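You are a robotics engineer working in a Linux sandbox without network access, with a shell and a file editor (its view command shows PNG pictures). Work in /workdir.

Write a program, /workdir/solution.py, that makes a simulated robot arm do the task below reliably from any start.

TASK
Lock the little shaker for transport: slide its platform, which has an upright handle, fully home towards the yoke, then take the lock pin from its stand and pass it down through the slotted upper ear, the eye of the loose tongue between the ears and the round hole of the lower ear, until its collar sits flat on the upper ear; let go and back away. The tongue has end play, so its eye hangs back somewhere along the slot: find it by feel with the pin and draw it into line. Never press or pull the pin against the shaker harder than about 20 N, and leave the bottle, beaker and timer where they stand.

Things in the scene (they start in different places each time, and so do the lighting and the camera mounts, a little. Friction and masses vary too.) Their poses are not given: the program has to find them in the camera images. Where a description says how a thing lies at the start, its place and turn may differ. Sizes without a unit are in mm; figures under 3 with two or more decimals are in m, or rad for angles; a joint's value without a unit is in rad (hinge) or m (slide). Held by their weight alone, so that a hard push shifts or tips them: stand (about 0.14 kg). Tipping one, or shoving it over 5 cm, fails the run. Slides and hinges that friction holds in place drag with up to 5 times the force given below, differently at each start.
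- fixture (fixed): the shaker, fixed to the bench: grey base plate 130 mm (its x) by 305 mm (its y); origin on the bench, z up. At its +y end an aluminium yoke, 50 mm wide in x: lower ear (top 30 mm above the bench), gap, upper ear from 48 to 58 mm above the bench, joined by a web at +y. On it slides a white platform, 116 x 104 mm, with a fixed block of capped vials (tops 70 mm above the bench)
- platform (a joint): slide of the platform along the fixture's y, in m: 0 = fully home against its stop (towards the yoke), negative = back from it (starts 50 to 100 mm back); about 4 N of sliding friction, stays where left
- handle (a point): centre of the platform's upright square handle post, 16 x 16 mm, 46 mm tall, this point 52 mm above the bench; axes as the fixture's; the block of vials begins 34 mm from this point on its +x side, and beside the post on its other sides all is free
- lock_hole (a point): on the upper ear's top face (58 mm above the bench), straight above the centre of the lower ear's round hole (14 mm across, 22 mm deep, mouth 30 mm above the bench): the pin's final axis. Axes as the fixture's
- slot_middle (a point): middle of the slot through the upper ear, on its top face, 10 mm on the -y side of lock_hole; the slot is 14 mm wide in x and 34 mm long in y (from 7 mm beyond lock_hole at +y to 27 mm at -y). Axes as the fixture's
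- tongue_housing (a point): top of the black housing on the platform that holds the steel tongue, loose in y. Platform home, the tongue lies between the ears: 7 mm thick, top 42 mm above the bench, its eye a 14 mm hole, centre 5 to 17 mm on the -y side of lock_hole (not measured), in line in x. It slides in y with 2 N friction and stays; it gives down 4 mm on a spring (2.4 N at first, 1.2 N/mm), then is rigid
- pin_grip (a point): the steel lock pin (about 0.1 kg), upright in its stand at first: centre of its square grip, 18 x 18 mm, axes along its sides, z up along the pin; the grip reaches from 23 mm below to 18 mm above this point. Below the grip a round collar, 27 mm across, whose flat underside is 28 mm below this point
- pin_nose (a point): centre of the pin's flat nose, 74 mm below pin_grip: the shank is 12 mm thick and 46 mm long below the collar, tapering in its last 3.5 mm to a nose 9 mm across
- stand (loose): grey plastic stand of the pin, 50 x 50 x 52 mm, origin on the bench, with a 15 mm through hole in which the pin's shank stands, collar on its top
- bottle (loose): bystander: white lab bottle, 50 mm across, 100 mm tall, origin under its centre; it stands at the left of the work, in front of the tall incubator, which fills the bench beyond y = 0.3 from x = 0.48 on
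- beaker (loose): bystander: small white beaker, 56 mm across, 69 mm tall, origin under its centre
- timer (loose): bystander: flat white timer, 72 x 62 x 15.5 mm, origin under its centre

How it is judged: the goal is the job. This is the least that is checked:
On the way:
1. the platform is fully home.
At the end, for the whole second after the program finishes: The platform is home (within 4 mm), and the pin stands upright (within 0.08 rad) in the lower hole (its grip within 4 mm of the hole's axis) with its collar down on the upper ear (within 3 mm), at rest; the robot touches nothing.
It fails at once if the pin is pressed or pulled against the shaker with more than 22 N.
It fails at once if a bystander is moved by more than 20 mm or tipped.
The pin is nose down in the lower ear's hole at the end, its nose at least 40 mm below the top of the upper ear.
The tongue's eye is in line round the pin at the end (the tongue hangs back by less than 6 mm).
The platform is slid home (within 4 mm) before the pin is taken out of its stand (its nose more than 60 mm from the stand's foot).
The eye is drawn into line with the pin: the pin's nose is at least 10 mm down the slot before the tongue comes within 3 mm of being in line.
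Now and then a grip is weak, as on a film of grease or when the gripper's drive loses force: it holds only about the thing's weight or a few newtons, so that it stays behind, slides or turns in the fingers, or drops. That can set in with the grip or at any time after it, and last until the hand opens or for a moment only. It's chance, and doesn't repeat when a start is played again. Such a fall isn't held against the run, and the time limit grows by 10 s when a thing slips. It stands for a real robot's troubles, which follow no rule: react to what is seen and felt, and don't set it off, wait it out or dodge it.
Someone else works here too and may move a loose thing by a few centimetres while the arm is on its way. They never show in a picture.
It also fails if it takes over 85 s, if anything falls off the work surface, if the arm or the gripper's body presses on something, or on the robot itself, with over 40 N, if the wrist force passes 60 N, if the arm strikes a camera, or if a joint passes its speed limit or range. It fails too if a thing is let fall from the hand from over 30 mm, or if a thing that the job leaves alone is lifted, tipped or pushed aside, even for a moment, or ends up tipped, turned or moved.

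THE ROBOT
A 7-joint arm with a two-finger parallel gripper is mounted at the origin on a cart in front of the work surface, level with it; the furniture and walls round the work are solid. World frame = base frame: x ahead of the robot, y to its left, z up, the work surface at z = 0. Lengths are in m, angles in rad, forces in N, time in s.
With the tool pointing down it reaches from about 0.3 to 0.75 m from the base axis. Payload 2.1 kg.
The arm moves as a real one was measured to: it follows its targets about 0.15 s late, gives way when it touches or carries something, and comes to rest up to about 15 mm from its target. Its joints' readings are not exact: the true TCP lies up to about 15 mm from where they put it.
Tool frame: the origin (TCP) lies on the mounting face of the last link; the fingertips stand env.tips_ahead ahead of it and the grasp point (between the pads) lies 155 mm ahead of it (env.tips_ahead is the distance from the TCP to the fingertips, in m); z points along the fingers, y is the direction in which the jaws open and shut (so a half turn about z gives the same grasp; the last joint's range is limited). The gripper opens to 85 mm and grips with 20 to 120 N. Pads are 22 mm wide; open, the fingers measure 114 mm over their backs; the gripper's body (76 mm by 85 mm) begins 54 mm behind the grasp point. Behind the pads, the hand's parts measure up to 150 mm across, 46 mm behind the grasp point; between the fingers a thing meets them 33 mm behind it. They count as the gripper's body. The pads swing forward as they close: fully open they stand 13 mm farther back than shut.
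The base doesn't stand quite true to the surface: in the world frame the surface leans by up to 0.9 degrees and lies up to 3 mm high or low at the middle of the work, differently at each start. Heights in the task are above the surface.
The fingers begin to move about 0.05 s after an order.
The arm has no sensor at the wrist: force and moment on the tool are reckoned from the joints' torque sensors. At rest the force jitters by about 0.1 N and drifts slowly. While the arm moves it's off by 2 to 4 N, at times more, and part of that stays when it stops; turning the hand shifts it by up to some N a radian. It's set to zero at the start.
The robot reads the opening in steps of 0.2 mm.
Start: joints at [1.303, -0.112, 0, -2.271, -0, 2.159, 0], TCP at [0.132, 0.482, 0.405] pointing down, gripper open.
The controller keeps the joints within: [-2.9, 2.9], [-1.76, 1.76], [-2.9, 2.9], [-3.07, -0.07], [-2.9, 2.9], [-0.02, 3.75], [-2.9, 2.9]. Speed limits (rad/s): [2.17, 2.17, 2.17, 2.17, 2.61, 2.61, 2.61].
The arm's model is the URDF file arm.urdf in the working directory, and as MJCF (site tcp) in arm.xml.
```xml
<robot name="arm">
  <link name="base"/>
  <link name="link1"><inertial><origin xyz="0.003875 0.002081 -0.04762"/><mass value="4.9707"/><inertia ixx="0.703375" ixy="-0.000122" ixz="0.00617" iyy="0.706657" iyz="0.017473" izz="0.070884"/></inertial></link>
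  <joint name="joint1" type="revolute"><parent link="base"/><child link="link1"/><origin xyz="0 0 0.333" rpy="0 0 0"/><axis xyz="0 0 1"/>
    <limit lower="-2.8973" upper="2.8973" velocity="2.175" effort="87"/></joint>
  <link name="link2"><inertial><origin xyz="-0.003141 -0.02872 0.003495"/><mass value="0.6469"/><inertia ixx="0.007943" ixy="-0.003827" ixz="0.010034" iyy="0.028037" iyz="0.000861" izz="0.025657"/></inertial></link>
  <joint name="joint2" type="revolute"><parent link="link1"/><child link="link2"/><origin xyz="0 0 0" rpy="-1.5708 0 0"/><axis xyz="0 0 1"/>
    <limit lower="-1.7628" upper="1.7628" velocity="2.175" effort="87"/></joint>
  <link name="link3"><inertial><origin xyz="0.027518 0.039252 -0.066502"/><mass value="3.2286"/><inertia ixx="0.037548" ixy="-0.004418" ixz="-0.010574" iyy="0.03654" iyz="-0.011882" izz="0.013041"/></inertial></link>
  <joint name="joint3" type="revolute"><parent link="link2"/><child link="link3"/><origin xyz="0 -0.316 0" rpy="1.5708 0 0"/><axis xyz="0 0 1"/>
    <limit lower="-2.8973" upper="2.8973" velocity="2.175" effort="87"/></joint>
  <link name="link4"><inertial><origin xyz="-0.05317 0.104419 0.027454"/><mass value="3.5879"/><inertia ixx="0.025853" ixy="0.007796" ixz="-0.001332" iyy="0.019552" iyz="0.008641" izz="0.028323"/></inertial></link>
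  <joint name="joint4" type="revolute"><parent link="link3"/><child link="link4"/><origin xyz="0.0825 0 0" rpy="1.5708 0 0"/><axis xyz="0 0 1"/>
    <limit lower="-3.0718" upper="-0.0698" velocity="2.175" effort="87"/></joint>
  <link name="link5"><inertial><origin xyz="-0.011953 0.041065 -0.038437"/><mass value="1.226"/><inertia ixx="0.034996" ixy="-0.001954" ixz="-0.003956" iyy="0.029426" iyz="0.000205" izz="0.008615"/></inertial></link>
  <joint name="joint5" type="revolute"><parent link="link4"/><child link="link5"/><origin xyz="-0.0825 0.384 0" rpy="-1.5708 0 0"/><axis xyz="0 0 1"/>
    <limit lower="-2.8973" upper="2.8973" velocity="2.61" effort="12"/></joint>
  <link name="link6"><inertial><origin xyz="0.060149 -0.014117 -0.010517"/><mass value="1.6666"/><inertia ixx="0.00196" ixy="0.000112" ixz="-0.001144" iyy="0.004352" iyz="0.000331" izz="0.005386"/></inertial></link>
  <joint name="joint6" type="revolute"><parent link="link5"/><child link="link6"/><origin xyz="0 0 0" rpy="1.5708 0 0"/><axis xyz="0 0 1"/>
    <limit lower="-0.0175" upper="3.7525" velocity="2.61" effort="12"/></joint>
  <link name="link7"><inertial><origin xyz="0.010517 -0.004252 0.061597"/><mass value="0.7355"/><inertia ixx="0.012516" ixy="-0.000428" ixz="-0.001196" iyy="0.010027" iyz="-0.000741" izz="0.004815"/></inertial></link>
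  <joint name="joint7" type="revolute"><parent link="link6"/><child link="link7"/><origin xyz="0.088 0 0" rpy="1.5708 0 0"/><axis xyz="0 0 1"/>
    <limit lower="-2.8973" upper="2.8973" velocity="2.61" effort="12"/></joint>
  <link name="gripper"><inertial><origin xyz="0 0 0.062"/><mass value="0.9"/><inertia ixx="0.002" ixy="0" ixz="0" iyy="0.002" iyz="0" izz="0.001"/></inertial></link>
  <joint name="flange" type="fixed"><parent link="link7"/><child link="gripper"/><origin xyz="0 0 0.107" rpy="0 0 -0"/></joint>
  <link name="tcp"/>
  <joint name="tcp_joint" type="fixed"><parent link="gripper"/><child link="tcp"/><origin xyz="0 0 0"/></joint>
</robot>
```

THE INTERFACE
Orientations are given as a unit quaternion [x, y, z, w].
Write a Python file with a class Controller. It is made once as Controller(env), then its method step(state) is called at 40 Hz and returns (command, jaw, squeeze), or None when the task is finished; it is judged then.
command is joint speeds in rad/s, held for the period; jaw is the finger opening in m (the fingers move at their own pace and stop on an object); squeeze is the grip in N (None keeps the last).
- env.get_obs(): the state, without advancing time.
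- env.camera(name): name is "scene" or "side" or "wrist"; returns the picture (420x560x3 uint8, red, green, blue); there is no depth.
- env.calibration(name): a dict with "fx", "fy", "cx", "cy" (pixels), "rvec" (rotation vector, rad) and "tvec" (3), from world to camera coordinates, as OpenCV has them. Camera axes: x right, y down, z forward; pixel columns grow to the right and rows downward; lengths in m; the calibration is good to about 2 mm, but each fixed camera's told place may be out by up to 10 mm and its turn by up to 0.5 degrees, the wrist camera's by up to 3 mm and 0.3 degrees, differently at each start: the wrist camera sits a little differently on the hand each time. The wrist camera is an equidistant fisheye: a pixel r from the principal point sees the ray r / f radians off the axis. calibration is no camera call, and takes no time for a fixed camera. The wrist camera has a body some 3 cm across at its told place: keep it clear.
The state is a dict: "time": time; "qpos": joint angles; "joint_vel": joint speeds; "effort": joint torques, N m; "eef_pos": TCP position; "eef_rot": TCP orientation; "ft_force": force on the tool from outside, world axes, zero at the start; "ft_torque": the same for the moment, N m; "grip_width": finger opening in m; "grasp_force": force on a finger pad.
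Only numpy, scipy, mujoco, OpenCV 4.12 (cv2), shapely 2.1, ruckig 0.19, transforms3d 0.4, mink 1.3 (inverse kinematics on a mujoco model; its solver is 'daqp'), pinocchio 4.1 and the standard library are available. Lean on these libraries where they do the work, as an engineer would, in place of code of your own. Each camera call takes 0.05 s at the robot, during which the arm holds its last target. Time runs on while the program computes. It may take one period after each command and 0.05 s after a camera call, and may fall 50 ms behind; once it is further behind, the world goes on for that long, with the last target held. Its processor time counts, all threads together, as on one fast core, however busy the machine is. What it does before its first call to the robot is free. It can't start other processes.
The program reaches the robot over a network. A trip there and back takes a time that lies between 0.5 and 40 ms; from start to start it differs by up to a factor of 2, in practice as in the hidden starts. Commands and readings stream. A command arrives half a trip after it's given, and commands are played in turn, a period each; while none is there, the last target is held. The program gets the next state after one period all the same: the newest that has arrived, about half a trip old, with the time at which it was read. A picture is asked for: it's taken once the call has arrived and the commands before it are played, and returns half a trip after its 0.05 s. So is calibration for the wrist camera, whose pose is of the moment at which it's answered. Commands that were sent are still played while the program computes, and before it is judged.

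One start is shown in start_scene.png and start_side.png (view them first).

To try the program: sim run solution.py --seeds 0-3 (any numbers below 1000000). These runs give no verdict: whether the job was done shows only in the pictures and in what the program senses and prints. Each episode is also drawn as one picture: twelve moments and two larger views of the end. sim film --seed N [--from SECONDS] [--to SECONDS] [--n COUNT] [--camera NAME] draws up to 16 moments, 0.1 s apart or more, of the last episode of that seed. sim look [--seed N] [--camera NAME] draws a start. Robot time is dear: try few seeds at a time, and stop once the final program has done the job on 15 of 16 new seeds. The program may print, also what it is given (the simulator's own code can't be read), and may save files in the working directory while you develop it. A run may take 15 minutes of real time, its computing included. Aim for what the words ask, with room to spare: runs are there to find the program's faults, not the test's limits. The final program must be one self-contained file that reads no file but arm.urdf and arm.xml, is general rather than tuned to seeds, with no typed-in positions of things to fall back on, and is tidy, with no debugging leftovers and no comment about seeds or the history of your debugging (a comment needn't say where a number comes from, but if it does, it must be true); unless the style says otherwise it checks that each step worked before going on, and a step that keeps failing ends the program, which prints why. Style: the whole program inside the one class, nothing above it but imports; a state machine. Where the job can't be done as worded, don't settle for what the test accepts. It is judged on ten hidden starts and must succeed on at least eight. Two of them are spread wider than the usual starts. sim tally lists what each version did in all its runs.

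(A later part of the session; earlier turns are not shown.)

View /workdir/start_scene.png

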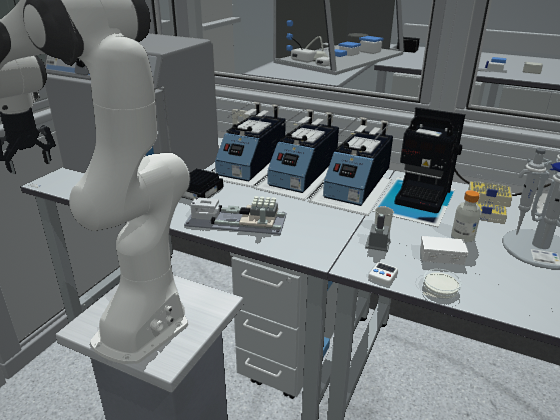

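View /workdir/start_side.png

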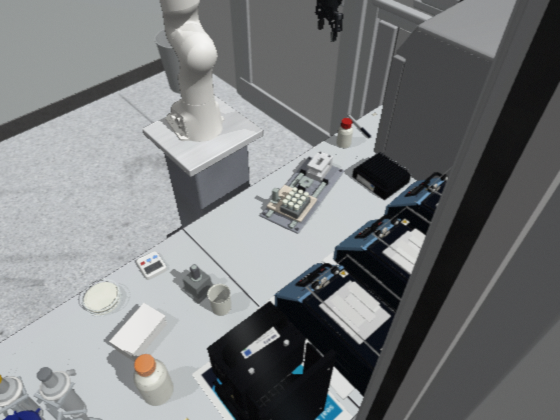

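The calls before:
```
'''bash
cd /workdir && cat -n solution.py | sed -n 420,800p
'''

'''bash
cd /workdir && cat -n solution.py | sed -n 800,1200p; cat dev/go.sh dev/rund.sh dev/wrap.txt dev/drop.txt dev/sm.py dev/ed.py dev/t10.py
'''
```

```text
   420	        yield from self.move(self.at_loose_pin(0.04), 0.1, guard=5)
   421	        shot = yield from self.snap()
   422	        self.best_of(shot, ("pin",), [[], [(self.PIN, self.x[self.PIN], self.LYING_DOUBT)]], (3, 7), 0.35)
   423	        yield from self.move(self.at_loose_pin(0.02), 0.06, guard=5)
   424	        return "lift_loose_pin"
   425	
   426	    def lift_loose_pin(self):
   427	        yield from self.move(self.at_loose_pin(0), 0.025, guard=4)
   428	        yield from self.settle(0.0015, 0.5)
   429	        yield from self.close()
   430	        if not self.grip_is_firm(self.GRIP_WIDTH):
   431	            yield from self.set_jaw(self.NARROW)
   432	            return "find_loose_pin", "the fallen pin is not firmly gripped"
   433	        axis = self.places()["pin"][:3, 2]
   434	        way_out = axis if axis[2] > np.cos(self.PICK_LEAN) else np.array([0, 0, 1])
   435	        self.take_pin()
   436	        self.mark_free()
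   437	        for _ in range(int(1 / self.DT)):
   438	            if np.linalg.norm(self.force()) > 12:
   439	                yield from self.relax()
   440	                return "stop", "the fallen pin is caught"
   441	            yield from self.creep(0.04 * way_out)
   442	        if (yield from self.check_pin()) == "lost":
   443	            return "find_loose_pin", "the pin has dropped"
   444	        yield from self.rise(max(0.125 - self.nose()[2], 0), 0.2)
   445	        return "turn_grip" if abs(self.x[self.PIN][4]) > 1.2 else "stow_pin"
   446	
   447	    def turn_grip(self):
   448	        """Lays the pin on the vial caps, where the hand has room to lean over towards the pin's top end."""
   449	        self.tool = self.grasp @ self.pose(self.x[self.PIN][:3])
   450	        self.flip, self.lean = int(self.x[self.PIN][4] < 0), self.PICK_LEAN
   451	        rest = self.places()["platform"] @ self.pose(self.PIN_REST, (0, 0, np.pi * (self.flip - 0.5)))
   452	        q = self.joints_for(self.pose((0, 0, 0.045)) @ rest)
   453	        if q is None:
   454	            return "stop", "the vial caps are out of reach with the pin held this way"
   455	        yield from self.swing(q)
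   456	        if not self.holds_something():
   457	            return "find_loose_pin", "the pin has dropped"
   458	        yield from self.move(self.pose((0, 0, 0.015)) @ rest, 0.1, guard=5)
   459	        yield from self.move(self.pose((0, 0, -0.003)) @ rest, 0.02, guard=3)
   460	        yield from self.set_jaw(self.NARROW)
   461	        self.holder, self.tool = "bench", self.grasp
   462	        grip = (np.linalg.inv(self.places()["bench"]) @ rest)[:3, 3]
   463	        self.forget(self.PIN, (*grip, self.x[self.SHAKER][2] - np.pi / 2, self.LYING, 0), self.LYING_DOUBT)
   464	        yield from self.move(self.at_loose_pin(0.01), 0.12)
   465	        shot = yield from self.snap()
   466	        if not self.best_of(shot, ("pin",), [[]], (2, 4, 7), 0.3):
   467	            return "find_loose_pin", "the pin did not stay on the vial caps"
   468	        return "lift_loose_pin"
   469	
   470	    def stow_pin(self):
   471	        """Turns the pin upright, the hand leaning to the robot's left, and lowers it into the stand."""
   472	        slant = self.x[self.PIN][4]
   473	        yaw = (-np.sign(slant) * np.pi / 2 if abs(slant) > 0.3 else 0) - self.x[self.STAND][2]
   474	
   475	        def over(height):
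   476	            return self.places()["stand"] @ self.pose((0, 0, self.STAND_TOP + height), (0, 0, yaw))
   477	
   478	        if self.joints_for(over(0)) is None:
   479	            return "stop", "the stand is out of reach with the pin held this way"
   480	        yield from self.travel([(over(0.07), 0.25), (over(0.012), 0.12)])
   481	        if (yield from self.check_pin(("stand",))) == "lost":
   482	            return "find_loose_pin", "the pin has dropped"
   483	        yield from self.move(over(0.005), 0.06)
   484	        yield from self.settle(0.001)
   485	        yield from self.press(self.STAND_TOP - self.SHANK, 4, guided=True)
   486	        yield from self.relax()
   487	        if self.nose()[2] > self.STAND_TOP - self.SHANK + 0.02:
   488	            yield from self.rise(0.04, 0.08)
   489	            return "stow_pin", "the pin does not go into its stand"
   490	        yield from self.let_go(0.06)
   491	        self.put_pin_in_stand()
   492	        yield from self.move(self.over_pin(0.07), 0.2)
   493	        return "reach_pin"
   494	
   495	    # ------------------------------------------------------------------ goals
   496	
   497	    def over_handle(self, height):
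   498	        return self.places()["platform"] @ self.pose(self.HANDLE + (0, 0, height))
   499	
   500	    def over_pin(self, height):
   501	        """Over the standing pin, square to its grip, at the quarter turn that suits the arm."""
   502	        places = self.places()
   503	        pin = np.linalg.inv(places["bench"]) @ places["pin"]
   504	        yaw = np.arctan2(pin[1, 0], pin[0, 0])
   505	        now = np.arctan2(*self.reference()[[1, 0], 0])
   506	        near = now + self.quarter(yaw - now)
   507	        yaw = near if -1.1 < near < 0.7 else self.quarter(yaw + 0.2) - 0.2
   508	        return places["bench"] @ self.pose(pin[:3, 3] + (0, 0, height + self.GRIP_OFFSET), (0, 0, yaw))
   509	
   510	    def at_loose_pin(self, gap):
   511	        """The hand's pose `gap` short of a loose pin: along it if it stands, across its grip if it lies."""
   512	        x, y, z, heading, tilt, roll = self.x[self.PIN]
   513	        if tilt < 0:
   514	            heading, tilt = heading + np.pi, -tilt
   515	        pin = self.places()["bench"] @ self.turned((x, y, max(z, 0.01)), "ZYZ", (heading, tilt, self.quarter(roll)))
   516	        slant = tilt - self.lean if tilt > self.PICK_LEAN else 0
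   517	        pad_corner = 0.0184 * np.sin(slant) + 0.011 * abs(np.cos(slant))  # how far it reaches below the grasp point
   518	        offset = (0.006 - pad_corner, 0, 0) if slant else (0, 0, 0)
   519	        return pin @ self.turned(offset, "YZX", (-slant, self.flip * np.pi, 0)) @ self.pose((0, 0, gap))
   520	
   521	    def over_slot(self, y, height):
   522	        return self.places()["shaker"] @ self.pose((0, y, height))
   523	
   524	    def nose(self):
   525	        """Where the work frame is, in the shaker's frame."""
   526	        return (np.linalg.inv(self.places()["shaker"]) @ self.actual())[:3, 3]
   527	
   528	    # ------------------------------------------------------------------ kinematics
   529	
   530	    @staticmethod
   531	    def pose(point=(0, 0, 0), rotvec=(0, 0, 0)):
   532	        T = np.eye(4)
   533	        T[:3, :3], T[:3, 3] = cv2.Rodrigues(np.array(rotvec, float))[0], point
   534	        return T
   535	
   536	    @staticmethod
   537	    def turned(point, axes, angles):
   538	        T = np.eye(4)
   539	        T[:3, :3], T[:3, 3] = Rotation.from_euler(axes, angles).as_matrix(), point
   540	        return T
   541	
   542	    @staticmethod
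   543	    def apply(T, points):
   544	        return points @ T[:3, :3].T + T[:3, 3]
   545	
   546	    @staticmethod
   547	    def quarter(angle):
   548	        """What is left of an angle after whole quarter turns."""
   549	        return (angle + np.pi / 4) % (np.pi / 2) - np.pi / 4
   550	
   551	    def flange(self, q):
   552	        self.data.qpos[:] = q
   553	        mujoco.mj_kinematics(self.model, self.data)
   554	        T = np.eye(4)
   555	        T[:3, :3], T[:3, 3] = self.data.site_xmat[0].reshape(3, 3), self.data.site_xpos[0]
   556	        return T
   557	
   558	    def jacobian(self, q, point):
   559	        at = self.apply(self.flange(q), np.asarray(point, float))
   560	        mujoco.mj_comPos(self.model, self.data)
   561	        J = np.zeros((6, 7))
   562	        mujoco.mj_jac(self.model, self.data, J[:3], J[3:], at, self.model.site_bodyid[0])
   563	        return J
   564	
   565	    def work_pose(self, q):
   566	        return self.flange(q + self.x[self.OFFSETS]) @ self.tool
   567	
   568	    def reference(self):
   569	        return self.work_pose(self.q_ref)
   570	
   571	    def actual(self):
   572	        return self.work_pose(self.obs["qpos"])
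   573	
   574	    def solve(self, goal, q, rounds):
   575	        """Joint readings, near q, that put the work frame at the goal."""
   576	        self.ik.update(q + self.x[self.OFFSETS])
   577	        self.tool_task.set_target(mink.SE3.from_matrix(goal @ np.linalg.inv(self.tool)))
   578	        for _ in range(rounds):
   579	            step = mink.solve_ik(self.ik, [self.tool_task, self.posture_task], 1.0, "daqp",
   580	                                 damping=1e-6, limits=self.ik_limits)
   581	            self.ik.integrate_inplace(step / max(1, np.abs(step).max() / 0.2), 1.0)
   582	        return self.ik.q - self.x[self.OFFSETS]
   583	
   584	    def joints_for(self, goal):
   585	        """The nearest elbow-up solution for a goal that may be far away, or None."""
   586	        bearing = np.arctan2(goal[1, 3], goal[0, 3])
   587	        found = [self.solve(goal, np.array([bearing, 0.2, 0, -2.2, 0, 2.4, wrist]), 50) for wrist in (0, -2, 2)]
   588	        found = [q for q in found if np.abs(self.work_pose(q) - goal).max() < 0.003 and abs(q[2]) < 0.8]
   589	        return min(found, key=lambda q: np.abs(q - self.q_ref).sum(), default=None)
   590	
   591	    # ------------------------------------------------------------------ motion
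   592	
   593	    def servo(self):
   594	        """Joint speeds that lead the arm's target ahead of q_ref by what inertia, damping and friction take."""
   595	        speed = (self.q_ref - self.trail[-1]) / self.DT
   596	        self.acceleration += 0.5 * ((speed - self.speed) / self.DT - self.acceleration)
   597	        self.speed = speed
   598	        self.trail.append(self.q_ref)
   599	        error = self.trail[0] - self.obs["qpos"]
   600	        J = self.jacobian(self.q_ref, self.tool[:3, 3])
   601	        error -= np.linalg.pinv(J)[:, :3] @ self.soft @ J[:3] @ error
   602	        hurry = np.abs(self.trail[-1] - self.trail[0]).max() / 0.02
   603	        self.trim = np.clip(self.trim + 2.2 * self.DT * error / (1 + hurry ** 2), -0.15, 0.15)
   604	
   605	        J = self.jacobian(self.q_ref, (0, 0, 0))
   606	        torque = np.zeros(7)
   607	        mujoco.mj_makeM(self.model, self.data)
   608	        mujoco.mj_mulM(self.model, self.data, torque, 0.8 * self.acceleration)
   609	        torque += self.JOINT_DAMPING * speed + J.T @ (self.TOOL_DAMPING * (J @ speed))
   610	        torque += self.FRICTION * np.clip(speed / 0.005 + error / 0.001, -1, 1)
   611	        stiffness = np.diag(self.JOINT_STIFFNESS) + J.T @ (self.TOOL_STIFFNESS[:, None] * J)
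   612	        command = (self.q_ref + self.trim + np.linalg.solve(stiffness, torque) - self.q_sent) / self.DT
   613	        command /= max(1, np.abs(command / self.SPEED_CAP).max())
   614	        self.q_sent = self.q_sent + command * self.DT
   615	        return command
   616	
   617	    def travel(self, legs, guard=None):
   618	        """Follows straight legs (goal, speed), rounding the corners. False if pushed up by over `guard` N."""
   619	        self.soft = np.zeros((3, 3))
   620	        start = last = self.reference()
   621	        plan, end = [], 0
   622	        for goal, speed in legs:
   623	            shift = (goal - last)[:3, 3]
   624	            turn = Rotation.from_matrix(goal[:3, :3] @ last[:3, :3].T).as_rotvec()
   625	            length = max(np.linalg.norm(shift), np.linalg.norm(turn) * speed / min(1.1, 8 * speed), 1e-6)
   626	            request, profile = ruckig.InputParameter(1), ruckig.Trajectory(1)
   627	            request.target_position = [length]
   628	            request.max_velocity, request.max_acceleration, request.max_jerk = [speed], [3 * speed], [20 * speed]
   629	            ruckig.Ruckig(1).calculate(request, profile)
   630	            begin = max(end - self.BLEND, 0)
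   631	            plan.append((begin, profile, shift / length, turn / length))
   632	            last, end = goal, max(begin + profile.duration, end)
   633	        if guard:
   634	            self.mark_free()
   635	        for i in range(int(end / self.DT) + 1 + (self.LAG if guard else 0)):
   636	            T = start.copy()
   637	            for begin, profile, shift, turn in plan:
   638	                done = profile.at_time(np.clip((i + 1) * self.DT - begin, 0, profile.duration))[0][0]
   639	                T[:3, :3] = cv2.Rodrigues(done * turn)[0] @ T[:3, :3]
   640	                T[:3, 3] += done * shift
   641	            self.q_ref = self.solve(T, self.q_ref, 2)
   642	            yield
   643	            if guard and self.force()[2] > guard:
   644	                yield from self.relax()
   645	                return False
   646	        return True
   647	
   648	    def move(self, goal, speed, guard=None):
   649	        return (yield from self.travel([(goal, speed)], guard))
   650	
   651	    def rise(self, height, speed=0.15):
   652	        yield from self.move(self.pose(self.places()["bench"][:3, 2] * height) @ self.reference(), speed)
   653	
   654	    def swing(self, q):
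   655	        """Moves in joint space, for turns of the hand that may have to go the long way round."""
   656	        self.soft = np.zeros((3, 3))
   657	        request, profile = ruckig.InputParameter(7), ruckig.Trajectory(7)
   658	        request.current_position, request.target_position = self.q_ref, q
   659	        request.max_velocity = [0.8] * 4 + [1.4, 1.4, 1.7]
   660	        request.max_acceleration, request.max_jerk = [2.0] * 4 + [4.0] * 3, [15.0] * 7
   661	        request.synchronization = ruckig.Synchronization.Phase
   662	        ruckig.Ruckig(7).calculate(request, profile)
   663	        for i in range(int(profile.duration / self.DT) + 1):
   664	            self.q_ref = np.array(profile.at_time(min((i + 1) * self.DT, profile.duration))[0])
   665	            yield
   666	
   667	    def creep(self, velocity):
   668	        self.q_ref = self.solve(self.pose(velocity * self.DT) @ self.reference(), self.q_ref, 2)
   669	        yield
   670	
   671	    def press(self, floor, limit, guided=False):
   672	        """Lowers the pin slowly until it bears `limit` N or its nose is just above `floor`.
   673	
   674	        Guided, the arm also gives way sideways, so that the hole leads the pin.
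   675	        """
   676	        up = self.places()["bench"][:3, 2]
   677	        self.mark_free()
   678	        self.soft = np.eye(3) if guided else np.outer(up, up)
   679	        for i in range(int(5 / self.DT)):
   680	            force, left = self.force(), self.nose()[2] - floor
   681	            if force @ up > limit or np.linalg.norm(force) > limit + 5 or left < 0.002:
   682	                break
   683	            yield from self.creep(-up * min(0.018 if left > 0.011 else 0.012, 0.004 * (i + 1)))
   684	
   685	    def mark_free(self):
   686	        """Notes the force reading and the servo's trim while nothing is being pushed."""
   687	        self.tare = np.mean(self.forces, 0)
   688	        self.free_trim = self.trim.copy()
   689	
   690	    def force(self):
   691	        return np.mean(list(self.forces)[-2:], 0) - self.tare
   692	
   693	    def relax(self):
   694	        """Stops where the arm is and takes the load off."""
   695	        self.soft = np.eye(3)
   696	        self.trim = self.free_trim.copy()
   697	        self.q_ref = np.array(self.obs["qpos"])
   698	        self.trail.extend([self.q_ref] * self.LAG)
   699	        for _ in range(self.LAG + 2):
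   700	            yield
   701	
   702	    def wait_for(self, condition, patience):
   703	        for i in range(int(patience / self.DT)):
   704	            if i >= self.LAG and condition():
   705	                break
   706	            yield
   707	
   708	    def settle(self, tolerance, patience=1.0):
   709	        yield from self.wait_for(
   710	            lambda: np.linalg.norm((self.reference() - self.actual())[:3, 3]) < tolerance, patience)
   711	
   712	    # ------------------------------------------------------------------ the hand
   713	
   714	    def set_jaw(self, width):
   715	        self.jaw = width
   716	        widths = deque(maxlen=4)
   717	        for i in range(int(2 / self.DT)):
   718	            yield
   719	            widths.append(self.obs["grip_width"])
   720	            if i > 8 and np.ptp(widths) < 0.0003:
   721	                break
   722	
   723	    def close(self):
   724	        self.mark_free()
   725	        self.soft = np.eye(3)
   726	        yield from self.set_jaw(0)
   727	
   728	    def let_go(self, height):
   729	        yield from self.set_jaw(self.AJAR)
   730	        self.tool = self.grasp
   731	        yield from self.rise(height)
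   732	
   733	    def holds_something(self):
   734	        return self.obs["grip_width"] > 0.008
   735	
   736	    def grip_is_firm(self, width):
   737	        return abs(self.obs["grip_width"] - width) < 0.003 and self.obs["grasp_force"] > 0.7 * self.SQUEEZE
   738	
   739	    def take_pin(self):
   740	        """From now on the pin is reckoned in the hand, centred and squared by the pads."""
   741	        places = self.places()
   742	        pin = np.linalg.inv(places["hand"] @ self.grasp) @ places["pin"]
   743	        self.holder, self.slipped = "hand", False
   744	        self.forget(self.PIN, (pin[0, 3], 0, pin[2, 3], 0, np.arctan2(pin[0, 2], pin[2, 2]), 0), self.HELD_DOUBT)
   745	        self.work_at_nose()
   746	
   747	    def put_pin_in_stand(self):
   748	        places = self.places()
   749	        jaws = (np.linalg.inv(places["stand"]) @ places["hand"])[:2, 1]
   750	        self.holder = "stand"
   751	        self.forget(self.PIN, (0, 0, 0, 0, 0, np.arctan2(jaws[1], jaws[0])), self.STANDING_DOUBT)
   752	
   753	    def work_at_nose(self):
   754	        x, y, z, _, tilt, _ = self.x[self.PIN]
   755	        self.tool = self.grasp @ self.pose((x, y, z), (0, tilt, 0)) @ self.pose((0, 0, -self.PIN_LENGTH))
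   756	
   757	    def check_pin(self, also=()):
   758	        """Measures the pin in the hand. Returns "firm", "slipped" (at any time in this grip) or "lost"."""
   759	        shot = yield from self.snap()
   760	        if not self.holds_something():
   761	            return "lost"
   762	        if also:
   763	            self.update(shot, also)
   764	        before = self.x[self.PIN].copy()
   765	        x, cov, unmoved = self.fit(shot, ("pin",), 1.5)
   766	        if not self.best_of(shot, ("pin",), [[(self.PIN, before, self.SLIPPED_DOUBT)]], (4,), 0.44):
   767	            guesses = [[(self.PIN, before + (0, 0, slide, 0, tilt, 0), self.SLIPPED_DOUBT)]
   768	                       for slide in np.arange(0.008, -0.035, -0.008) for tilt in (-0.3, -0.15, 0, 0.15, 0.3)]
   769	            self.best_of(shot, ("pin",), guesses, (4,), max(unmoved + 0.05, 0.35))
   770	        change = np.abs(self.x[self.PIN] - before)
   771	        moved = change[:3].max() > 0.002 or change[4] > 0.035 or unmoved < 0.25
   772	        if not moved:
   773	            self.x, self.cov = x, cov
   774	        self.slipped |= moved or not self.grip_is_firm(self.GRIP_WIDTH)
   775	        self.work_at_nose()
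   776	        return "slipped" if self.slipped else "firm"
   777	
   778	    # ------------------------------------------------------------------ the estimate
   779	
   780	    def places(self, x=None, q=None, width=0):
   781	        """World poses of all frames, for an estimate, joint readings and a finger opening."""
   782	        x = self.x if x is None else x
   783	        q = self.obs["qpos"] if q is None else q
   784	        height, *lean = x[self.BENCH]
   785	        at = {"hand": self.flange(q + x[self.OFFSETS]),
   786	              "bench": self.pose((0.5, 0, height), (*lean, 0)) @ self.pose((-0.5, 0, 0))}
   787	        at["camera"] = at["hand"] @ self.mount @ self.pose(x[self.MOUNT][:3], x[self.MOUNT][3:])
   788	        for name, part in (("shaker", self.SHAKER), ("stand", self.STAND)):
   789	            at[name] = at["bench"] @ self.pose((*x[part][:2], 0), (0, 0, x[part][2]))
   790	        at["platform"] = at["shaker"] @ self.pose((0, x[self.SLIDE][0], 0))
   791	        tips = self.env.tips_ahead - 0.0572 + np.sqrt(0.0575 ** 2 - (width / 2 - 0.0057) ** 2)  # the pads' arc
   792	        at["left"] = at["hand"] @ self.pose((0, width / 2, tips))
   793	        at["right"] = at["hand"] @ self.pose((0, -width / 2, tips))
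   794	        seat = {"stand": self.pose((0, 0, self.GRIP_HEIGHT)), "hand": self.grasp, "bench": np.eye(4)}[self.holder]
   795	        axes = "ZYZ" if self.holder == "bench" else "XYZ"
   796	        at["pin"] = at[self.holder] @ seat @ self.turned(x[self.PIN][:3], axes, x[self.PIN][3:])
   797	        return at
   798	
   799	    def forget(self, part, value, doubt):
   800	        """Starts a part of the estimate afresh."""
```

```text
   800	        """Starts a part of the estimate afresh."""
   801	        self.x[part] = value
   802	        self.cov[part, :] = self.cov[:, part] = 0
   803	        self.cov[part, part] = np.diag(np.broadcast_to(doubt, self.x[part].shape) ** 2)
   804	
   805	    def snap(self):
   806	        """Waits for the arm to stand still and takes a wrist picture."""
   807	        yield from self.wait_for(lambda: np.abs(self.obs["joint_vel"]).max() < 0.015, 1.0)
   808	        before = np.array(self.obs["qpos"])
   809	        picture = self.env.camera("wrist")
   810	        yield
   811	        grey = cv2.cvtColor(picture, cv2.COLOR_RGB2GRAY).astype(np.float32)
   812	        return {"grey": grey, "mask": np.ones_like(grey), "slopes": self.slopes(grey, 0.7),
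   813	                "q": (before + self.obs["qpos"]) / 2, "width": self.obs["grip_width"]}
   814	
   815	    def best_of(self, shot, groups, guesses, reaches, least=0.42):
   816	        """Takes up the guess that fits the picture best, if it scores over `least`.
   817	
   818	        A guess is a list of arguments to forget(); each is fitted with each of the reaches.
   819	        """
   820	        saved, trials = (self.x, self.cov), []
   821	        for guess in guesses:
   822	            self.x, self.cov = saved[0].copy(), saved[1].copy()
   823	            for entry in guess:
   824	                self.forget(*entry)
   825	            trials += [self.fit(shot, groups, reach) for reach in reaches]
   826	        x, cov, score = max(trials, key=lambda trial: trial[2])
   827	        self.x, self.cov = (x, cov) if score > least else saved
   828	        return score > least
   829	
   830	    def update(self, shot, groups):
   831	        """Refines things already found. Older pictures fade, so that the nearest view counts most."""
   832	        fading = np.zeros(len(self.x))
   833	        fading[self.BENCH], fading[self.SHAKER] = (0.0004, 0.001, 0.001), (0.0004, 0.0004, 0.001)
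   834	        self.cov += np.diag(fading ** 2)
   835	        return self.best_of(shot, groups, [[]], (2, 6, 10))
   836	
   837	    def search_shaker(self, shot):
   838	        guesses = []
   839	        for spot in self.scan(shot, self.PARTS["shaker"], self.WORK_AREA, np.arange(-0.9, 0.9, 0.03), 0.003, 3):
   840	            x = self.x.copy()
   841	            x[self.SHAKER] = spot
   842	            guesses.append([(self.SHAKER, spot, (0.02, 0.02, 0.05)), (self.SLIDE, self.scan_slide(shot, x), 0.005)])
   843	        return self.best_of(shot, self.MACHINE, guesses, (3, 6)) and self.search_slide(shot)
   844	
   845	    def search_slide(self, shot):
   846	        self.forget(self.SLIDE, self.scan_slide(shot, self.x), 0.005)
   847	        return self.update(shot, self.MACHINE)
   848	
   849	    def search_stand(self, shot, region, count):
   850	        lift = 1000 * self.GRIP_HEIGHT
   851	        parts = self.PARTS["stand"] + [(*part[:6], part[6] + lift, part[7] + lift) for part in self.PARTS["pin"][:3]]
   852	        spots = self.scan(shot, parts, region, np.arange(-np.pi / 4, np.pi / 4, 0.09), 0.002, count)
   853	        guesses = [[(self.STAND, spot, (0.005, 0.005, 0.08)), (self.PIN, (0, 0, 0, 0, 0, yaw), self.STANDING_DOUBT)]
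   854	                   for spot in spots for yaw in (0, -0.5, 0.5)]
   855	        return self.best_of(shot, ("stand", "pin"), guesses, (3,))
   856	
   857	    def track_stand(self, shot):
   858	        x, y, _ = self.x[self.STAND]
   859	        return self.search_stand(shot, (x - 0.08, x + 0.08, y - 0.08, y + 0.08), 2)
   860	
   861	    def guess_in_slot(self, y, depth, tilt):
   862	        """A guess at a pin that stands in the slot with its nose at (y, depth), leaning along the slot."""
   863	        grip = np.array([0, y + self.PIN_LENGTH * np.sin(tilt), depth + self.PIN_LENGTH * np.cos(tilt)])
   864	        *origin, yaw = self.x[self.SHAKER]
   865	        grip = self.apply(self.pose((*origin, 0), (0, 0, yaw)), grip)
   866	        return [(self.PIN, (*grip, yaw + np.pi / 2, tilt, 0), (0.002, 0.002, 0.003, 0.02, 0.03, 0.1))]
   867	
   868	    def guesses_in_slot(self):
   869	        return [self.guess_in_slot(0, self.SEAT, 0)] + [
   870	            self.guess_in_slot(y, self.LOWER_EAR_TOP, tilt) for y in self.TOUCHES[:3] for tilt in (-0.25, 0, 0.25)]
   871	
   872	    def search_loose_pin(self, shot):
   873	        shot, guesses = self.changes(shot), self.guesses_in_slot()
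   874	        for z in (10, 30, 55, 80):
   875	            from_above = [("box", 0, -23, 18, -9, 9, 0, z + 2), ("box", 0, -28, -23, -13.4, 13.4, 0, z + 2),
   876	                          ("box", 0, -74, -28, -6, 6, 0, z + 6)]
   877	            for x, y, heading in self.scan(shot, from_above, self.WORK_AREA, np.arange(-np.pi, np.pi, 0.1), 0.002, 3):
   878	                guesses.append([(self.PIN, (x, y, z / 1000, heading, self.LYING, 0), np.multiply(self.LYING_DOUBT, 2))])
   879	        return self.best_of(shot, ("pin",), guesses, (3,), 0.33)
   880	
   881	    def track_loose_pin(self, shot):
   882	        """Settles the pin's height, which the survey leaves open, along the survey's line of sight."""
   883	        self.update(shot, self.MACHINE)
   884	        grip, (heading, tilt, _) = np.split(self.x[self.PIN].copy(), 2)
   885	        sight = self.places(q=self.survey["q"])["camera"][:3, 3] - grip
   886	        guesses = [[(self.PIN, (*(grip + sight * (z - grip[2]) / sight[2]), heading, tilt, 0), self.LYING_DOUBT)]
   887	                   for z in np.arange(0.01, 0.09, 0.009) for tilt in (self.LYING, self.LYING - 0.25, self.LYING + 0.2)]
   888	        return self.best_of(shot, ("pin",), self.guesses_in_slot() if abs(tilt) < self.PICK_LEAN else guesses, (6,), 0.35)
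   889	
   890	    def pin_is_seated(self):
   891	        places = self.places()
   892	        pin = np.linalg.inv(places["shaker"]) @ places["pin"]
   893	        x, y, z = pin[:3, 3]
   894	        return np.hypot(x, y) < 0.003 and abs(z - self.SEAT - self.PIN_LENGTH) < 0.004 and pin[2, 2] > 0.998
   895	
   896	    # ------------------------------------------------------------------ edge matching
   897	
   898	    @staticmethod
   899	    def slopes(grey, blur):
   900	        """Brightness gradient (two layers) and brightness."""
   901	        grey = cv2.GaussianBlur(grey, (0, 0), blur)
   902	        return np.dstack([cv2.Sobel(grey, cv2.CV_32F, 1, 0, scale=1 / 8),
   903	                          cv2.Sobel(grey, cv2.CV_32F, 0, 1, scale=1 / 8), grey])
   904	
   905	    @staticmethod
   906	    def edge_strength(slopes, across):
   907	        """Near 1 for a clear edge that runs the expected way, in light and in shadow alike."""
   908	        contrast = across / (slopes[..., 2] + 20)
   909	        squareness = across ** 2 / (slopes[..., 0] ** 2 + slopes[..., 1] ** 2 + 1e-6)
   910	        return contrast ** 2 / (contrast ** 2 + 0.025 ** 2) * squareness ** 4
   911	
   912	    def changes(self, shot):
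   913	        """The picture with only those edges left that the survey, taken from the same pose, does not show."""
   914	        before, now = (cv2.GaussianBlur(grey, (0, 0), 0.8) for grey in (self.survey["grey"], shot["grey"]))
   915	        window = np.ones((5, 5), np.uint8)
   916	        changed = (now < 0.88 * cv2.erode(before, window) - 2) | (now > 1.12 * cv2.dilate(before, window) + 2)
   917	        changed = cv2.morphologyEx(changed.astype(np.float32), cv2.MORPH_OPEN, np.ones((3, 3), np.uint8))
   918	        mask = cv2.dilate(changed, np.ones((13, 13), np.uint8))
   919	        return {**shot, "mask": mask, "slopes": shot["slopes"] * mask[..., None]}
   920	
   921	    def view(self, shot, x):
   922	        """All frames as the camera has them."""
   923	        places = self.places(x, shot["q"], shot["width"])
   924	        back = np.linalg.inv(places["camera"])
   925	        return {name: back @ place for name, place in places.items()}
   926	
   927	    def project(self, points):
   928	        off_axis = np.hypot(points[..., 0], points[..., 1]) + 1e-9
   929	        return self.centre + self.focal * (np.arctan2(off_axis, points[..., 2]) / off_axis)[..., None] * points[..., :2]
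   930	
   931	    def to_image(self, T, points, tangents):
   932	        """Pixels of outline points, and the outline's normals there."""
   933	        pixels = self.project(self.apply(T, points))
   934	        along = self.project(self.apply(T, points + 0.0005 * tangents)) - pixels
   935	        return pixels, along[:, ::-1] * (1, -1) / (np.linalg.norm(along, axis=1, keepdims=True) + 1e-9)
   936	
   937	    @staticmethod
   938	    def outline(parts, eye, spacing):
   939	        """Points and tangents along the parts' edges; on round surfaces, where they appear from `eye`."""
   940	        lines, rows = [], []
   941	        for kind, fillet, *size in parts:
   942	            radius = fillet / 1000
   943	            box = np.reshape(size, (3, 2)) / 1000 + (radius, -radius)
   944	            if kind in ("disc", "rod"):
   945	                middle, radius = np.r_[box[:2].mean(1), 0], np.ptp(box[0]) / 2
   946	                angles = np.linspace(0, 2 * np.pi, max(8, int(2 * np.pi * radius / spacing)), endpoint=False)
   947	                spokes = np.c_[np.cos(angles), np.sin(angles), 0 * angles]
   948	                for z in box[2] if kind == "rod" else box[2, 1:]:
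   949	                    rows.append(np.c_[middle + radius * spokes + (0, 0, z), np.cross((0, 0, 1), spokes)])
   950	                sight = (eye - middle)[:2]
   951	                for side in (-1, 1) if kind == "rod" else ():
   952	                    angle = np.arctan2(*sight[::-1]) + side * np.arccos(radius / max(radius, np.hypot(*sight)))
   953	                    lines.append((middle + (radius * np.cos(angle), radius * np.sin(angle), box[2, 0]), 2, np.ptp(box[2])))
   954	            elif kind != "screen":
   955	                for axis, *sides in np.ndindex(3, 2, 2):
   956	                    others = [(axis + 1) % 3, (axis + 2) % 3]
   957	                    start = box[:, 0].copy()
   958	                    start[others] = box[others, sides]
   959	                    if kind == "rim" and start[2] < box[2, 1]:
   960	                        continue
   961	                    signs = 2 * np.array(sides) - 1
   962	                    sight = (eye - start)[others] * signs
   963	                    bulge = np.abs(sight[::-1]) if sight[0] * sight[1] < 0 else np.ones(2)
   964	                    start[others] += radius * signs * bulge / np.hypot(*bulge)
   965	                    lines.append((start, axis, np.ptp(box[axis])))
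   966	        for start, axis, length in lines:
   967	            count, tangent = int(length / spacing), np.eye(3)[axis]
   968	            steps = (np.arange(count) + 0.5) * length / max(count, 1)
   969	            rows.append(np.c_[start + np.outer(steps, tangent), np.tile(tangent, (count, 1))])
   970	        return np.hsplit(np.vstack(rows), 2)
   971	
   972	    def hidden(self, view, groups, points):
   973	        """Which of the points (in the camera's frame) lie behind a part of the groups."""
   974	        covered = np.zeros(len(points), bool)
   975	        for group in groups:
   976	            back = np.linalg.inv(view[group])
   977	            eye, rays = back[:3, 3], back[:3, :3] @ points.T + 1e-9
   978	            for kind, fillet, *size in self.PARTS[group]:
   979	                if kind == "rim":
   980	                    continue
   981	                box = (np.reshape(size, (3, 2)) + np.array([0.3, -0.3]) * (1 + fillet)) / 1000 - eye[:, None]
   982	                low, high = box[:, :1] / rays, box[:, 1:] / rays
   983	                near, far = np.minimum(low, high), np.maximum(low, high)
   984	                if kind in ("disc", "rod"):
   985	                    middle, flat = box[:2].mean(1), rays[0] ** 2 + rays[1] ** 2
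   986	                    closest = middle @ rays[:2] / flat
   987	                    half = closest ** 2 - (middle @ middle - np.ptp(box[0]) ** 2 / 4) / flat
   988	                    half = np.sign(half) * np.sqrt(np.abs(half))
   989	                    near[0], far[0] = closest - half, closest + half
   990	                near, far = near.max(0), far.min(0)
   991	                covered |= (near < far) & (near < 1) & (far > 0)
   992	        return covered
   993	
   994	    def visible_outline(self, shot, view, group, groups):
   995	        spacing = 0.004 if group in self.MACHINE else 0.0015
   996	        points, tangents = self.outline(self.PARTS[group], np.linalg.inv(view[group])[:3, 3], spacing)
   997	        seen = self.apply(view[group], points)
   998	        pixels = self.project(seen)
   999	        inside = (pixels > 5).all(1) & (pixels < np.subtract(shot["grey"].shape[::-1], 6)).all(1)
  1000	        end_on = np.abs((seen * (tangents @ view[group][:3, :3].T)).sum(1)) > 0.97 * np.linalg.norm(seen, axis=1)
  1001	        covers = {"hand", *self.FINGERS, *groups, *(["pin"] if self.holder == "hand" else [])}
  1002	        keep = inside & ~end_on & ~self.hidden(view, covers, seen)
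  1003	        return points[keep], tangents[keep]
  1004	
  1005	    def match(self, shot, pixels, normals, reach):
  1006	        """Looks about `reach` pixels along each normal. Gives the offsets to the edges, weights and scores."""
  1007	        span = np.ceil(2.5 * reach + 1)
  1008	        steps = np.arange(-span, span + 0.1, 0.5, dtype=np.float32)
  1009	        normals = normals.astype(np.float32)
  1010	        slopes = cv2.remap(shot["slopes"], pixels.astype(np.float32)[:, None] + steps[:, None] * normals[:, None],
  1011	                           None, cv2.INTER_CUBIC, borderMode=cv2.BORDER_REPLICATE)
  1012	        across = np.abs(slopes[..., 0] * normals[:, :1] + slopes[..., 1] * normals[:, 1:])
  1013	        before, here, after = across[:, :-2], across[:, 1:-1], across[:, 2:]
  1014	        peaks = (here > before) & (here >= after)
  1015	        offsets = steps[1:-1] + 0.25 * peaks * (after - before) / np.maximum(2 * here - before - after, 1e-6)
  1016	        weights = peaks * self.edge_strength(slopes, across)[:, 1:-1] * np.exp(-0.5 * (offsets / reach) ** 2)
  1017	        total = weights.sum(1)
  1018	        return (weights * offsets).sum(1) / (total + 1e-9), total / (total + 0.3), weights.max(1)
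  1019	
  1020	    def fit(self, shot, wanted, reach):
  1021	        """Gauss-Newton fit of the estimate to the wanted groups' edges, with a shrinking reach.
  1022	
  1023	        Returns the new estimate, its covariance and a score: roughly the share of the outline that lies
  1024	        on edges, held down by the worst group. Open fingers always take part, to keep the mount true.
  1025	        """
  1026	        groups = tuple(dict.fromkeys(wanted + (self.FINGERS if self.jaw > 0 else ())))
  1027	        x, prior = self.x.copy(), np.linalg.inv(self.cov)
  1028	        view = self.view(shot, x)
  1029	        nudged = [self.view(shot, x + nudge) for nudge in 1e-5 * np.eye(len(x))]
  1030	        rates = {g: np.array([(other[g] - view[g])[:3].ravel() for other in nudged]).T / 1e-5 for g in groups}
  1031	        for i, reach in enumerate(np.maximum(reach * 0.78 ** np.arange(6 + int(reach)), 0.8)):
  1032	            view = self.view(shot, x)
  1033	            if i % 5 == 0:
  1034	                outlines = {group: self.visible_outline(shot, view, group, groups) for group in groups}
  1035	            information, pull, scores = prior.copy(), prior @ (self.x - x), dict.fromkeys(groups, 0.0)
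  1036	            for group, (points, tangents) in outlines.items():
  1037	                if len(points) < 8:
  1038	                    continue
  1039	                pixels, normals = self.to_image(view[group], points, tangents)
  1040	                offsets, weights, hits = self.match(shot, pixels, normals, reach if group in wanted else 1)
  1041	                seen = self.apply(view[group], points)
  1042	                gain = ((self.project(seen + 1e-5 * np.eye(3)[:, None]) - pixels) * normals).sum(2).T / 1e-5
  1043	                J = (gain[:, :, None] * np.c_[points, np.ones(len(points))][:, None]).reshape(-1, 12) @ rates[group]
  1044	                weights = weights / (reach ** 2 + 2)
  1045	                information += J.T @ (J * weights[:, None])
  1046	                pull += J.T @ (weights * offsets)
  1047	                scores[group] = hits.sum() / max(len(hits), 1 if group in self.FINGERS else 110)
  1048	            x += np.linalg.solve(information, pull)
  1049	        scores = [scores[group] for group in wanted]
  1050	        return x, np.linalg.inv(information), min(np.mean(scores), min(scores) + 0.08)
  1051	
  1052	    def scan(self, shot, parts, region, yaws, cell, count):
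  1053	        """The `count` best places (x, y, yaw) for the parts on the bench, by the votes of their top edges.
  1054	
  1055	        The picture is redrawn as if seen from straight above, once for each height at which there are edges.
  1056	        """
  1057	        sharp = [(kind, 0, *size) for kind, _, *size in parts]
  1058	        points, tangents = self.outline(sharp, np.array([0, 0, 10.0]), 2.5 * cell)
  1059	        tops = np.isclose(points[:, 2:], [part[7] / 1000 for part in parts]).any(1) & (tangents[:, 2] == 0)
  1060	        points, tangents = points[tops], tangents[tops]
  1061	        margin = int(np.linalg.norm(points[:, :2], axis=1).max() / cell) + 2
  1062	        xs, ys = (np.arange(low - margin * cell, high + margin * cell, cell) for low, high in np.reshape(region, (2, 2)))
  1063	        grid = np.stack(np.meshgrid(xs, ys, [0.0], indexing="ij"), -1)[:, :, 0]
  1064	        bench = self.view(shot, self.x)["bench"]
  1065	        grey = cv2.GaussianBlur(shot["grey"], (0, 0), 0.8)
  1066	        heights, layers = np.unique(np.round(points[:, 2] / 0.004) * 0.004, return_inverse=True)
  1067	        angles = np.arange(12, dtype=np.float32) * np.pi / 12
  1068	        maps = []
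  1069	        for height in heights:
  1070	            pixels = self.project(self.apply(bench, grid + (0, 0, height))).astype(np.float32)
  1071	            slopes = self.slopes(cv2.remap(grey, pixels, None, cv2.INTER_LINEAR, borderMode=cv2.BORDER_REPLICATE), 0.5)
  1072	            slopes *= cv2.remap(shot["mask"], pixels, None, cv2.INTER_NEAREST)[..., None]
  1073	            strengths = [self.edge_strength(slopes, slopes[..., 0] * np.cos(a) - slopes[..., 1] * np.sin(a)) for a in angles]
  1074	            maps.append([cv2.GaussianBlur(strength, (0, 0), 0.8) for strength in strengths])
  1075	        rows, columns = len(xs) - 2 * margin, len(ys) - 2 * margin
  1076	        votes = np.zeros((len(yaws), rows, columns), np.float32)
  1077	        for yaw, tally in zip(yaws, votes):
  1078	            cells = np.round(self.apply(self.pose(rotvec=(0, 0, yaw)), points)[:, :2] / cell).astype(int) + margin
  1079	            bins = np.round((np.arctan2(tangents[:, 1], tangents[:, 0]) + yaw) / angles[1]).astype(int) % len(angles)
  1080	            for (i, j), layer, direction in zip(cells, layers, bins):
  1081	                tally += maps[layer][direction][i:i + rows, j:j + columns]
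  1082	        best, spots = votes.max(0), []
  1083	        for _ in range(count):
  1084	            i, j = np.unravel_index(best.argmax(), best.shape)
  1085	            spots.append((xs[i + margin], ys[j + margin], yaws[votes[:, i, j].argmax()]))
  1086	            best[max(i - 4, 0):i + 5, max(j - 4, 0):j + 5] = 0
  1087	        return spots
cd /workdir; bash dev/run.sh $1 | tee /tmp/out.txt | grep -v drawn; python dev/sm.py $(grep -o 'r_[0-9]*' /tmp/out.txt | cut -c3-)
cd /workdir; cat solution.py dev/wrap.txt dev/drop.txt > dev/d.py; sim run dev/d.py --seeds $1 | tee /tmp/out.txt

import pickle, time as _t, os
_Base=Controller
np.set_printoptions(precision=1,suppress=True,linewidth=200)
class Controller(_Base):
    def __init__(s,env):
        s.log=[]; s.shots=[]; s.fits=[]; s.msgs=[]
        super().__init__(env)
    def say(s,*a):
        m='%.1f '%s.obs['time']+' '.join(str(x) for x in a); s.msgs.append(m)
    def enter(s,*a):
        s.say('>>',a); return super().enter(*a)
    def snap(s):
        sh=yield from super().snap()
        s.shots.append(dict(grey=sh['grey'].astype('u1'),q=sh['q'],width=sh['width'],t=s.obs['time'],state=s.state,x0=s.x.copy(),cov0=s.cov.copy(),holder0=s.holder,jaw=s.jaw)); return sh
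    def fit(s,shot,groups,reach):
        r=super().fit(shot,groups,reach); s.say('  fit',len(s.shots)-1,groups,reach,round(float(r[2]),2),r[0][16:]*1e3); return r
    def relax(s):
        s.say('  stop nose',s.nose()*1e3,'F',s.force())
        yield from super().relax()
    def step(s,st):
        try: r=super().step(st)
        except Exception:
            import traceback; traceback.print_exc(); s.say(traceback.format_exc()); r=None
        if s.shots and 'x' not in s.shots[-1] and st['time']>s.shots[-1]['t']: s.shots[-1].update(x=s.x.copy(),holder=s.holder)
        if s.shots and r is None: s.shots[-1].update(x=s.x.copy(),holder=s.holder)
        inv=np.linalg.inv(s.places()['shaker'])
        s.log.append(dict(st=st,q_sent=s.q_sent.copy(),q_ref=s.q_ref.copy(),state=s.state,nose=(inv@s.actual())[:3,3],ref=(inv@s.reference())[:3,3],F=inv[:3,:3]@s.force(),jaw=s.jaw))
        if r is None or (st['time']>84 and not hasattr(s,'_sv')) or len(s.log)%400==0:
            if st['time']>84: s._sv=1
            if not hasattr(s,'_n'): s._n='data/r_%d.pkl'%(int(_t.time()*1000)%10**8); print(s._n)
            if r is None or st['time']>84 or os.path.exists('dev/ckpt'): pickle.dump(dict(log=s.log,shots=s.shots,msgs=s.msgs,mount=s.mount),open(s._n,'wb'))
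        return r

_Dev=Controller
class Controller(_Dev):
    def step(s,st):
        r=super().step(st)
        if not hasattr(s,'_at'): s._at=np.random.default_rng().uniform(.9,2.1); s._t=None
        if s.state=='carry_pin' and s._t is None: s._t=st['time']+s._at; print('drop after',s._at)
        if r and s._t and 0<st['time']-s._t<.3: r=(r[0],.024,r[2])
        return r
    def enter(s,*a):
        if len(a)>1 and 'dropped' in a[1]: print('dropped; hand at',s.nose())
        if hasattr(s,'_stop'): return False
        if os.path.exists('dev/stop_after') and a[0]=='find_stand' and len(a)>1: s._stop=1
        return super().enter(*a)
from off import *
import warnings; warnings.simplefilter('ignore')
for n in sys.argv[1:]:
    D=load(n); L=D['log']; print('==',n,'T=%.1f'%L[-1]['st']['time'])
    print('  '+'\n  '.join(m for m in D['msgs'] if 'stop nose' in m or "', '" in m and '>>' in m or 'Error' in m))
    t0=None; ev=None
    for a,l in zip(L,L[1:]):
        g=l['st']['grasp_force']; t=l['st']['time']
        if l['jaw']==0 and t0 is None and g>60: t0=t
        if l['jaw']>0: t0=None
        weak=t0 is not None and g<55
        if weak and ev is None: ev=[t,t-t0,l['state'],[]]
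        if weak: ev[3].append(g)
        if not weak and ev: print('  WEAK t=%.2f (%.1f after grip) %s dur %.2f min %.0f med %.0f'%(*ev[:3],t-ev[0],min(ev[3]),np.median(ev[3]))); ev=None
    P=[l for l in L if l['state'] in('aim_pin','feel_for_eye','next_touch','draw_eye','seat_pin','renew_grip')]
    if P: print('  peak pin F %.1f'%max(np.linalg.norm(l['F']) for l in P), 'final',D['shots'][-1]['x'][19:20]*1e3,D['shots'][-1]['x'][23:]*1e3)
    import re,collections; best=collections.OrderedDict()
    for m in D['msgs']:
        r=re.search(r"fit (\d+) \((.*?)\) \S+ (\S+)",m)
        if r: k=(r[1],r[2][1:3]); best[k]=max(best.get(k,0),float(r[3]))
    print('  ',' '.join('%s%s:%.2f'%(*k,v) for k,v in best.items()))
s=open('/workdir/solution.py').read()
def rep(a,b):
    global s
    assert s.count(a)>=1,a
    s=s.replace(a,b)
def between(a,b,new):
    global s
    i=s.index(a); j=s.index(b,i); s=s[:i]+new+s[j:]
def save(): open('/workdir/solution.py','w').write(s)
from off import *
import glob
for f in sorted(glob.glob('data/r_*'))[4:]:
    D=pickle.load(open(f,'rb')); c=Controller(Env()); s=D['shots'][1]; c.x=s['x0'].copy(); c.cov=s['cov0'].copy(); t=time.time(); ok=c.search_shaker(mk(c,s)); T=time.time()-t
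    i=[k for k,s in enumerate(D['shots']) if s['state']=='grip_handle'][0]; c.jaw=.05; ok2=c.update(mk(c,D['shots'][i]),c.MACHINE)
    print(f[-9:-4],ok,ok2,c.x[16:20]*1e3,D['shots'][i]['x'][16:20]*1e3,round(T,2))
for n,i in [('9810',9),('9699',9),('7788',8)]:
    D=load(n); S=D['shots']; c=Controller(Env()); c.survey=mk(c,S[4]); c.x=S[i]['x0'].copy(); c.cov=S[i]['cov0'].copy(); c.holder='bench'; c.obs=dict(qpos=S[i]['q'])
    print(n,c.search_loose_pin(mk(c,S[i])),c.x[23:]*1e3); t=time.time(); print('  ',c.track_loose_pin(mk(c,S[i+1])),c.x[23:]*1e3,time.time()-t)
```

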